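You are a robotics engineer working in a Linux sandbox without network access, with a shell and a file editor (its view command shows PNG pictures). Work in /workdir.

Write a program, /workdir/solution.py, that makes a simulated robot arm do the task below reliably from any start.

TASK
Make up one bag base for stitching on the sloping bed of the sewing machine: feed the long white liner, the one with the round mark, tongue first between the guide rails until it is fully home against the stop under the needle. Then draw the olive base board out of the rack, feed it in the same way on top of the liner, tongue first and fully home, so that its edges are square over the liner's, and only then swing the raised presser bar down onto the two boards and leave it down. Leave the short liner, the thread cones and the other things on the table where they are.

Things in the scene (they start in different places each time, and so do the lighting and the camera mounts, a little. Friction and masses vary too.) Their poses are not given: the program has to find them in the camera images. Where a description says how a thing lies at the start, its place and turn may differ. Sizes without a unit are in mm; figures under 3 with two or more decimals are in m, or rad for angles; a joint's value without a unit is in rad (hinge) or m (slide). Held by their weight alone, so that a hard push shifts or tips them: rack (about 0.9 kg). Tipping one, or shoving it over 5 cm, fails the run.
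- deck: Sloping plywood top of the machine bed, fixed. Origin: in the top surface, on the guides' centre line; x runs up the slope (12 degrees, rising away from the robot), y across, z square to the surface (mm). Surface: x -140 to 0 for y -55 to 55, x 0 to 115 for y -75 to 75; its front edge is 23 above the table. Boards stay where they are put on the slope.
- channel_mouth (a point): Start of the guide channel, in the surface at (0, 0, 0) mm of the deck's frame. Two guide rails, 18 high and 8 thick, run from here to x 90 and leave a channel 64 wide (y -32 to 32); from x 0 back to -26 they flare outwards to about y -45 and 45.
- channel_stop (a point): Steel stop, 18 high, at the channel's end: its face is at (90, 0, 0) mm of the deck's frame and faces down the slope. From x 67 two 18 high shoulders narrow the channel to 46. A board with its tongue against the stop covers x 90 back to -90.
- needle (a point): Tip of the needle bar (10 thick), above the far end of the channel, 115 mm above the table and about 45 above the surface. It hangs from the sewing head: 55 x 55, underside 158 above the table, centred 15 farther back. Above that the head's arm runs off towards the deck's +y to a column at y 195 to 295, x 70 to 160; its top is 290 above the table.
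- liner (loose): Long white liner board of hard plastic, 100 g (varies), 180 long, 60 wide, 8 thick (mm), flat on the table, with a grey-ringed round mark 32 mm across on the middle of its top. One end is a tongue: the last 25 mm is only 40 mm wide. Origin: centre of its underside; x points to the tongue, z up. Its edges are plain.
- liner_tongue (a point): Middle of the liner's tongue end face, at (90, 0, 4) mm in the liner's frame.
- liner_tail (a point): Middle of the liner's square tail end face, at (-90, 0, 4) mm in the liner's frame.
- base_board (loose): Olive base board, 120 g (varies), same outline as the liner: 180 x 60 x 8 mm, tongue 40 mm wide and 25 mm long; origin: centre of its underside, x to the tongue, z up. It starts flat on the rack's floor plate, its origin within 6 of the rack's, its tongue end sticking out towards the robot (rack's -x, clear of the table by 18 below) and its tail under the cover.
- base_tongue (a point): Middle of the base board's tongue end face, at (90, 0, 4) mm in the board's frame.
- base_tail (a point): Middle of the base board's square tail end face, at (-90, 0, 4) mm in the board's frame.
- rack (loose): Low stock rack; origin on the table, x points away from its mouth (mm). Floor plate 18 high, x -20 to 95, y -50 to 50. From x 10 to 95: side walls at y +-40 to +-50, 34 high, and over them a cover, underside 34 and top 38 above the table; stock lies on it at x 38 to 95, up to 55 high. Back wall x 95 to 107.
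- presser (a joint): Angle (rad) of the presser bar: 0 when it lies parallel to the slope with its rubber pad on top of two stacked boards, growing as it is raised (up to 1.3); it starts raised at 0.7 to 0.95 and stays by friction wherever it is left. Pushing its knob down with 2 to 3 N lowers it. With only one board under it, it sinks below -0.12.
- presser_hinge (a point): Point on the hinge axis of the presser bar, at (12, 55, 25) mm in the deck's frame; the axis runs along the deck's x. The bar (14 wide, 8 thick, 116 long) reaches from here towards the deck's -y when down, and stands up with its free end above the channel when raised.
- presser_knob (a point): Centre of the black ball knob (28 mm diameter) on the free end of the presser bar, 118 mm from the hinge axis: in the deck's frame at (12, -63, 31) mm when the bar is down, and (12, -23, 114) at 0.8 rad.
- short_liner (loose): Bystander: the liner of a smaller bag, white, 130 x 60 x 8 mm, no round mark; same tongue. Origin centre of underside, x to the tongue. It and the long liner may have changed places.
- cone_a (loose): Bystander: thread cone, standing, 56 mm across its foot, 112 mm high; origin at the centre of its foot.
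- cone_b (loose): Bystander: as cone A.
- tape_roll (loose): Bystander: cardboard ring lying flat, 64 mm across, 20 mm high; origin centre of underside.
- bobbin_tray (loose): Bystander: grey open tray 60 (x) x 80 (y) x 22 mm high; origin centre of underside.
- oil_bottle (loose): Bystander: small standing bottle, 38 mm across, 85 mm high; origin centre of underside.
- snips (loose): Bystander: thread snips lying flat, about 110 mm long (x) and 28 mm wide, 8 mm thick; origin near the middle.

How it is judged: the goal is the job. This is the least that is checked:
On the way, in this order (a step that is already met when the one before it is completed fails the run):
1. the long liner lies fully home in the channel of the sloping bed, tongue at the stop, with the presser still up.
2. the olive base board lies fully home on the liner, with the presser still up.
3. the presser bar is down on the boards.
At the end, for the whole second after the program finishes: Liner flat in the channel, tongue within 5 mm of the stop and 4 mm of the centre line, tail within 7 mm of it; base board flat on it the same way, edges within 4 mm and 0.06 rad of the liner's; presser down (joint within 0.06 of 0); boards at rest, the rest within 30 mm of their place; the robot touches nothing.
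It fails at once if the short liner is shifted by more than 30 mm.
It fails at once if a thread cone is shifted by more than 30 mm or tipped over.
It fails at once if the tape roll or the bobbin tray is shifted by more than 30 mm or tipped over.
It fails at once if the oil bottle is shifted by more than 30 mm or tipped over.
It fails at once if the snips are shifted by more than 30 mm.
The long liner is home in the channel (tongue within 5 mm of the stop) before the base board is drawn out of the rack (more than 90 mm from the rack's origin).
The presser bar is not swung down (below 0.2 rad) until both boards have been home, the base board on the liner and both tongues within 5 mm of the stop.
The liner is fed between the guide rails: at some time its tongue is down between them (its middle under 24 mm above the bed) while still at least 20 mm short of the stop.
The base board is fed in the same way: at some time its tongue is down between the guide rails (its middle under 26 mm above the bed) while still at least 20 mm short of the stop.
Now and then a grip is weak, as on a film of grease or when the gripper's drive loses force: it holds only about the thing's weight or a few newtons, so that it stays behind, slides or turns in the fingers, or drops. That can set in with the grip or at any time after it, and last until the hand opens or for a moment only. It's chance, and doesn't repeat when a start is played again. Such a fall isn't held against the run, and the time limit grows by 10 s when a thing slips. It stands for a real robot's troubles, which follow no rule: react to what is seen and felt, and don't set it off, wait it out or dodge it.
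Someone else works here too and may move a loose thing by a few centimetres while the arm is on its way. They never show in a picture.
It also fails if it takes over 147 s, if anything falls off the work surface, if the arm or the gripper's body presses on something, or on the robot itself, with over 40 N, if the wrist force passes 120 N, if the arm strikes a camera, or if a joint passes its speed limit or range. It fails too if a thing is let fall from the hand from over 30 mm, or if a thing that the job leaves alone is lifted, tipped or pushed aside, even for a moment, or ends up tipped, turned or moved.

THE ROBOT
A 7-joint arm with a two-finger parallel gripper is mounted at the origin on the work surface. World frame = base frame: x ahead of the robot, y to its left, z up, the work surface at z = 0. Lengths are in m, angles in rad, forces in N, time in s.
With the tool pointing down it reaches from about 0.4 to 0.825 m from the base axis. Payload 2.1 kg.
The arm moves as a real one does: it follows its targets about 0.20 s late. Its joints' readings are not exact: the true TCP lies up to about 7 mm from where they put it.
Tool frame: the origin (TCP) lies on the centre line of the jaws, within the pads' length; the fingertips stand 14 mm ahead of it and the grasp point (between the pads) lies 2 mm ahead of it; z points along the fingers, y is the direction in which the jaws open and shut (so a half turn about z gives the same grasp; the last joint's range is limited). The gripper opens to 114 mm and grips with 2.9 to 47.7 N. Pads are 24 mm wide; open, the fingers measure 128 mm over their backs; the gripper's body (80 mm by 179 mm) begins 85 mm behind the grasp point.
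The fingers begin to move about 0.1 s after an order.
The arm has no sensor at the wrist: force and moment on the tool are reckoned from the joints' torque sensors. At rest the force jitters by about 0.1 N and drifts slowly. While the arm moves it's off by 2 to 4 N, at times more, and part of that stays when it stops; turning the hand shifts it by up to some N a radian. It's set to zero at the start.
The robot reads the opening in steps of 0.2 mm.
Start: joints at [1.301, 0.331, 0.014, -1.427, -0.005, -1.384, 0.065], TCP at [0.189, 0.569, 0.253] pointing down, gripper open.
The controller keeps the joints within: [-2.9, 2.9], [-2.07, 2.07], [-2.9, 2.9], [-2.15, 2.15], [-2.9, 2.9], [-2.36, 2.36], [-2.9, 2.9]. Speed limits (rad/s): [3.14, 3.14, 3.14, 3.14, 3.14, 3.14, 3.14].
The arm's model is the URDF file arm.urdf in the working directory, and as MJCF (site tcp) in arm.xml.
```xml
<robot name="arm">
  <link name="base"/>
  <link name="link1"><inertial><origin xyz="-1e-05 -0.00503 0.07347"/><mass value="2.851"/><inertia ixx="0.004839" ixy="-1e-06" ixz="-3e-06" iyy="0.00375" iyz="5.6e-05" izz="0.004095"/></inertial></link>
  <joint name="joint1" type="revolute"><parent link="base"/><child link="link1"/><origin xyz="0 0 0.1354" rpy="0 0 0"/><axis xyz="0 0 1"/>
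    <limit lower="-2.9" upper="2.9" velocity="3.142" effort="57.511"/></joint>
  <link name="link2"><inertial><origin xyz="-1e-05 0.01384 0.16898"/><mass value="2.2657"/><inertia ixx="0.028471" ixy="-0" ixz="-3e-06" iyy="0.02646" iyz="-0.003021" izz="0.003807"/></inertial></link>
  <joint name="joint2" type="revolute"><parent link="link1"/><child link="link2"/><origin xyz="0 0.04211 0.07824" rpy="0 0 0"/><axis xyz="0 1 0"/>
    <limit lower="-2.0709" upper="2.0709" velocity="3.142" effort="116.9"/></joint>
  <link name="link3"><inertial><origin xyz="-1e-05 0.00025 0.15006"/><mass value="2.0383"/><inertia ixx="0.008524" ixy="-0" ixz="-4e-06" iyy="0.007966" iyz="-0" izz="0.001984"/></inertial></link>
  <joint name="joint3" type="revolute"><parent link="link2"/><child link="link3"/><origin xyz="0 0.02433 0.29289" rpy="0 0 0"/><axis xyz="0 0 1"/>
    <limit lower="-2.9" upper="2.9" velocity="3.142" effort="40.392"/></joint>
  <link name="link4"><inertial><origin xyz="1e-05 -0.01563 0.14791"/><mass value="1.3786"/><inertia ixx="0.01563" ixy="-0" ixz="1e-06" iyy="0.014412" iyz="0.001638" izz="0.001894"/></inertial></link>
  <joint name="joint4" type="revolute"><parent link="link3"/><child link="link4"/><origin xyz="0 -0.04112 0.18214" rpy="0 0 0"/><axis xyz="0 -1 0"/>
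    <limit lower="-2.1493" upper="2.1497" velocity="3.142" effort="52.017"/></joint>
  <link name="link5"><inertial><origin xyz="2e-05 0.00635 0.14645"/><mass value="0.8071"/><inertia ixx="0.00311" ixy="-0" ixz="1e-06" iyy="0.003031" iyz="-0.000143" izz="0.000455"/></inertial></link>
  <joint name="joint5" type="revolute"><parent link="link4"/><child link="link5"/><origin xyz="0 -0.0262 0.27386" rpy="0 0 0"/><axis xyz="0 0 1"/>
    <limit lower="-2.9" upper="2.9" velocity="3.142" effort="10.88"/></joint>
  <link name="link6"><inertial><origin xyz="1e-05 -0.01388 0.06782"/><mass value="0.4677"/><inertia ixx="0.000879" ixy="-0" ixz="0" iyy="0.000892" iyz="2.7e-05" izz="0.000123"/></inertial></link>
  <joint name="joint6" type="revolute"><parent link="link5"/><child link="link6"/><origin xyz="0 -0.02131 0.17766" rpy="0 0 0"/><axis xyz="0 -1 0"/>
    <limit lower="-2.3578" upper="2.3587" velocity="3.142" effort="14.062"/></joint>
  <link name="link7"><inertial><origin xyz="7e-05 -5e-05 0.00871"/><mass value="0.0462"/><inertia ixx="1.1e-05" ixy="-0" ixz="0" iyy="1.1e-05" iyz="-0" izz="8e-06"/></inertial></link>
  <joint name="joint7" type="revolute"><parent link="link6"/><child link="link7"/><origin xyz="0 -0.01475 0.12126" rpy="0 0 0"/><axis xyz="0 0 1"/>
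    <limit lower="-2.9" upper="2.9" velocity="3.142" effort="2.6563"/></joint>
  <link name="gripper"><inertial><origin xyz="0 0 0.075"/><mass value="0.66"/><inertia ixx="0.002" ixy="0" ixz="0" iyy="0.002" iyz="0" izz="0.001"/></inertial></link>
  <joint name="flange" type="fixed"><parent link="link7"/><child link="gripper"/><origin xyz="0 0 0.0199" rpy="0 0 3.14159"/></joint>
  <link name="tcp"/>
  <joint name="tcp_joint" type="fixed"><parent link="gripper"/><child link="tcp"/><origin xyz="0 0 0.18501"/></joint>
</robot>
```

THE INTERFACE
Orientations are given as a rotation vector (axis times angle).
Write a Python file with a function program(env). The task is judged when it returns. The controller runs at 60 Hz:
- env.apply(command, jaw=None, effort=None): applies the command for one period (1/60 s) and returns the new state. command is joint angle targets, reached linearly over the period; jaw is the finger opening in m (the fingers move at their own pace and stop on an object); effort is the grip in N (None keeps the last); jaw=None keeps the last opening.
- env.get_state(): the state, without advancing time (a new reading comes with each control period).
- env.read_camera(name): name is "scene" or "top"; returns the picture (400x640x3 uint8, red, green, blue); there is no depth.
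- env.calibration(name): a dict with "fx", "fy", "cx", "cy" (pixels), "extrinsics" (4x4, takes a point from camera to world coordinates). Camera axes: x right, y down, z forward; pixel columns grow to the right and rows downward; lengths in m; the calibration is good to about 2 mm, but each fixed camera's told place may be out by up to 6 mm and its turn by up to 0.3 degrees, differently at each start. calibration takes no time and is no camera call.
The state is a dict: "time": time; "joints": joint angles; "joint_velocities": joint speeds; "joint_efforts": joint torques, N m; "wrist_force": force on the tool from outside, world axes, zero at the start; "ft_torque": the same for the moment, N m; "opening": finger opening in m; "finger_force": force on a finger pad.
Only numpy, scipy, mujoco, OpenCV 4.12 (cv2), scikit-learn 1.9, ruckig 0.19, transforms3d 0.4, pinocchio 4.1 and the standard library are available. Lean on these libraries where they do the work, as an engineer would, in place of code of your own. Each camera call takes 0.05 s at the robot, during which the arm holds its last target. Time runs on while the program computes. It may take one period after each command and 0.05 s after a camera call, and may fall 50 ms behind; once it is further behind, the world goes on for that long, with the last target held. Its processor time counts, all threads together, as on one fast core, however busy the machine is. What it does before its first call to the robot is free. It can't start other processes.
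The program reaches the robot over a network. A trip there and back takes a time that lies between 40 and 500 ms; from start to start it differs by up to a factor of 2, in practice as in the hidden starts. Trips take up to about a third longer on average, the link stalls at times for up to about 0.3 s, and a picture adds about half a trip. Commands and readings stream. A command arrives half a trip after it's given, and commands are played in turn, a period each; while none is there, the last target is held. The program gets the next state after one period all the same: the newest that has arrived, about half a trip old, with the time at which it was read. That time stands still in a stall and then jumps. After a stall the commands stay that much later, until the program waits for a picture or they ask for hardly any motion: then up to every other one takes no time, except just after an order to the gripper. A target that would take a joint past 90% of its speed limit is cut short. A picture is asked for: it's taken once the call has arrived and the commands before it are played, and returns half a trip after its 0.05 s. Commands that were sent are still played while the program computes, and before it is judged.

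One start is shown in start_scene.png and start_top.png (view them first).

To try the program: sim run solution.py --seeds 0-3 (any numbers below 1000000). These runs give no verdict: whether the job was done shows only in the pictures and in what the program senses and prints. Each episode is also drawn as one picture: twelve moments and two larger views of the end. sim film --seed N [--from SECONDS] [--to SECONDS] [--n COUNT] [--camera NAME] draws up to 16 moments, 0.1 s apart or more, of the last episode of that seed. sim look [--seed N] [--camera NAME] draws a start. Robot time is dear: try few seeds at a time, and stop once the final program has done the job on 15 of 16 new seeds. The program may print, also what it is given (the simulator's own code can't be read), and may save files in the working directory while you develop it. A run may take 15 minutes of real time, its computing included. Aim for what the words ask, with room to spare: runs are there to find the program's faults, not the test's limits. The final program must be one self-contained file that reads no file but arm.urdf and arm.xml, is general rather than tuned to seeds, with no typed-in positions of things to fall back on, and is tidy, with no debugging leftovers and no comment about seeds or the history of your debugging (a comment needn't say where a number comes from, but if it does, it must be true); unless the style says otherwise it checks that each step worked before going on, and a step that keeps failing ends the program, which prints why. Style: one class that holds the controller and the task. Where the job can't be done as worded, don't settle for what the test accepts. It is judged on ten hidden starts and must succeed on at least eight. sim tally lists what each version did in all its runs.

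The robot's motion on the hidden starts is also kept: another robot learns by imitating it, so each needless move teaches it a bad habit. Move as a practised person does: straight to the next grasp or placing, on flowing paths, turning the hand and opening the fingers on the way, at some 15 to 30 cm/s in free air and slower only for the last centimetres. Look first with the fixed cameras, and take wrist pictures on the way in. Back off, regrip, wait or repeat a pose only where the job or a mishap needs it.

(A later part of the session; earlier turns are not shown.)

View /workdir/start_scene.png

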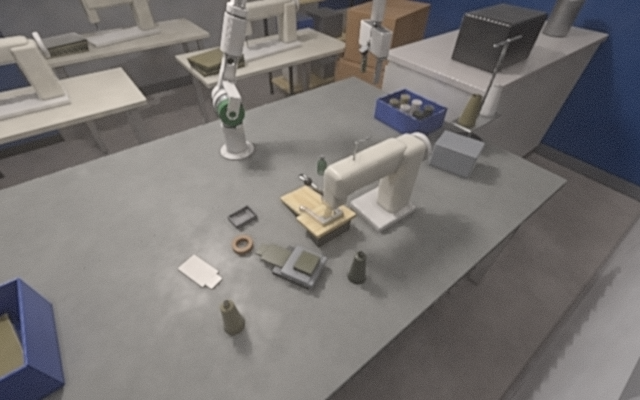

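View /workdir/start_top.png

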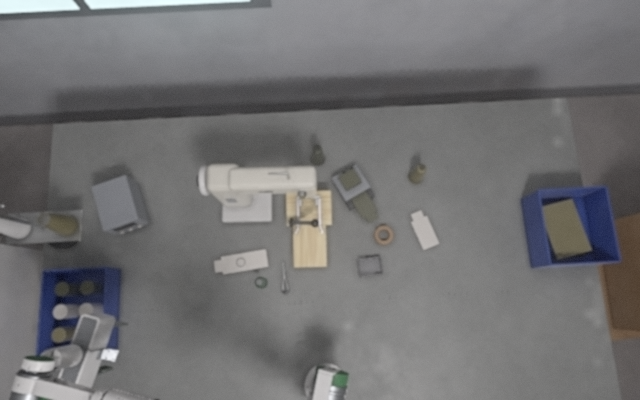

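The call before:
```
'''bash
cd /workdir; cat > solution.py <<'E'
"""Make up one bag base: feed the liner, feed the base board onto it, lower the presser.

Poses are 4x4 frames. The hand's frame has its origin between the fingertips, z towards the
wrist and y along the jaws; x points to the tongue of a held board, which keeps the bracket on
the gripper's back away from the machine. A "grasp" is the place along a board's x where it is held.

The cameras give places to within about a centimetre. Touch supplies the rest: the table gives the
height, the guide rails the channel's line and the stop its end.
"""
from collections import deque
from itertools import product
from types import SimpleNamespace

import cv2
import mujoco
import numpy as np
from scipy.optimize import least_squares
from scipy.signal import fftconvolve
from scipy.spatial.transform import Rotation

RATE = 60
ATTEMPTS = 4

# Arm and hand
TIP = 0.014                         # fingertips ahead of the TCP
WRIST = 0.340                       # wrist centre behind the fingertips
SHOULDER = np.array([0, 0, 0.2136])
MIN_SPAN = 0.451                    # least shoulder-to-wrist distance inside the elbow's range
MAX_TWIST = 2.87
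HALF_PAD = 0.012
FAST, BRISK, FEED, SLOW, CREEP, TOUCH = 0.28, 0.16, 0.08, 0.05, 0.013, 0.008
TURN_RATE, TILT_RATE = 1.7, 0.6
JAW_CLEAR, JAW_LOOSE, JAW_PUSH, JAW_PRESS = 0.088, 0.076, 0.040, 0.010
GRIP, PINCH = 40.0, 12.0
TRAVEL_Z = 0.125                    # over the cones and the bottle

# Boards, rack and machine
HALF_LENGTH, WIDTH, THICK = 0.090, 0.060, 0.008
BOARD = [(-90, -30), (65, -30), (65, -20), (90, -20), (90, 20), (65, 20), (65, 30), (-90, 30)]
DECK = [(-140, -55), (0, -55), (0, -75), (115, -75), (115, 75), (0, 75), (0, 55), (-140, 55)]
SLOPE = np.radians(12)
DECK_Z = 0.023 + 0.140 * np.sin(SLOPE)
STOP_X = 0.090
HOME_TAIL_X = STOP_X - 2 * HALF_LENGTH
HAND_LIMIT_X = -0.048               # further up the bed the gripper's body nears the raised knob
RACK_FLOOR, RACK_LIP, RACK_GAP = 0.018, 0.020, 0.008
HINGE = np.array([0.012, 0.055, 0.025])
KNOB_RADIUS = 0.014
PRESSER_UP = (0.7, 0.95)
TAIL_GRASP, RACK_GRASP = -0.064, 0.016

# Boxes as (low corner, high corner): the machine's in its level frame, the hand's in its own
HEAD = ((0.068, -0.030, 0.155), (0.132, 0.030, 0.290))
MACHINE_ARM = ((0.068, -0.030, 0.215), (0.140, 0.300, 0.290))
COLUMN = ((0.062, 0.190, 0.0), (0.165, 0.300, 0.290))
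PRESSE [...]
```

View /workdir/pics/a.png

```text
0 0.35 0.01 596 -0.064 top [0. 0.] 0.085 [np.float64(0.030318380986993833)]
1 0.39 0.01 496 -0.064 scene [-0.  0.] 0.02 [np.float64(0.32792981479947414)]
2 0.36 0.05 715 -0.064 top [ 0.057 -0.057] 0.04 [np.float64(0.033012271392995986)]
3 0.29 0.00 525 -0.064 scene [-0.  0.] 0.156 [np.float64(0.6311479371283027)]
4 0.19 0.00 506 -0.064 scene [0. 0.] 0.067 [np.float64(0.3617152652412668)]
5 0.19 0.02 539 -0.064 top [ 0.028 -0.028] 0.093 [np.float64(0.03316690751614823)]
6 0.20 0.00 285 -0.064 top [0. 0.] 0.101 [np.float64(0.05534798583427167)]
7 0.37 0.01 460 -0.064 scene [0. 0.] 0.032 [np.float64(0.30305491444250154)]
8 0.37 0.01 357 -0.064 scene [-0.  0.] 0.197 [np.float64(0.43594684396033756)]
9 0.35 0.05 576 -0.064 top [0.085 0.085] 0.038 [np.float64(0.030766993617796244)]
10 0.42 0.01 417 -0.064 scene [0. 0.] 0.202 [np.float64(0.4501881417789317)]
11 0.37 0.01 369 -0.064 scene [0. 0.] 0.02 [np.float64(0.39182110098425754)]
```

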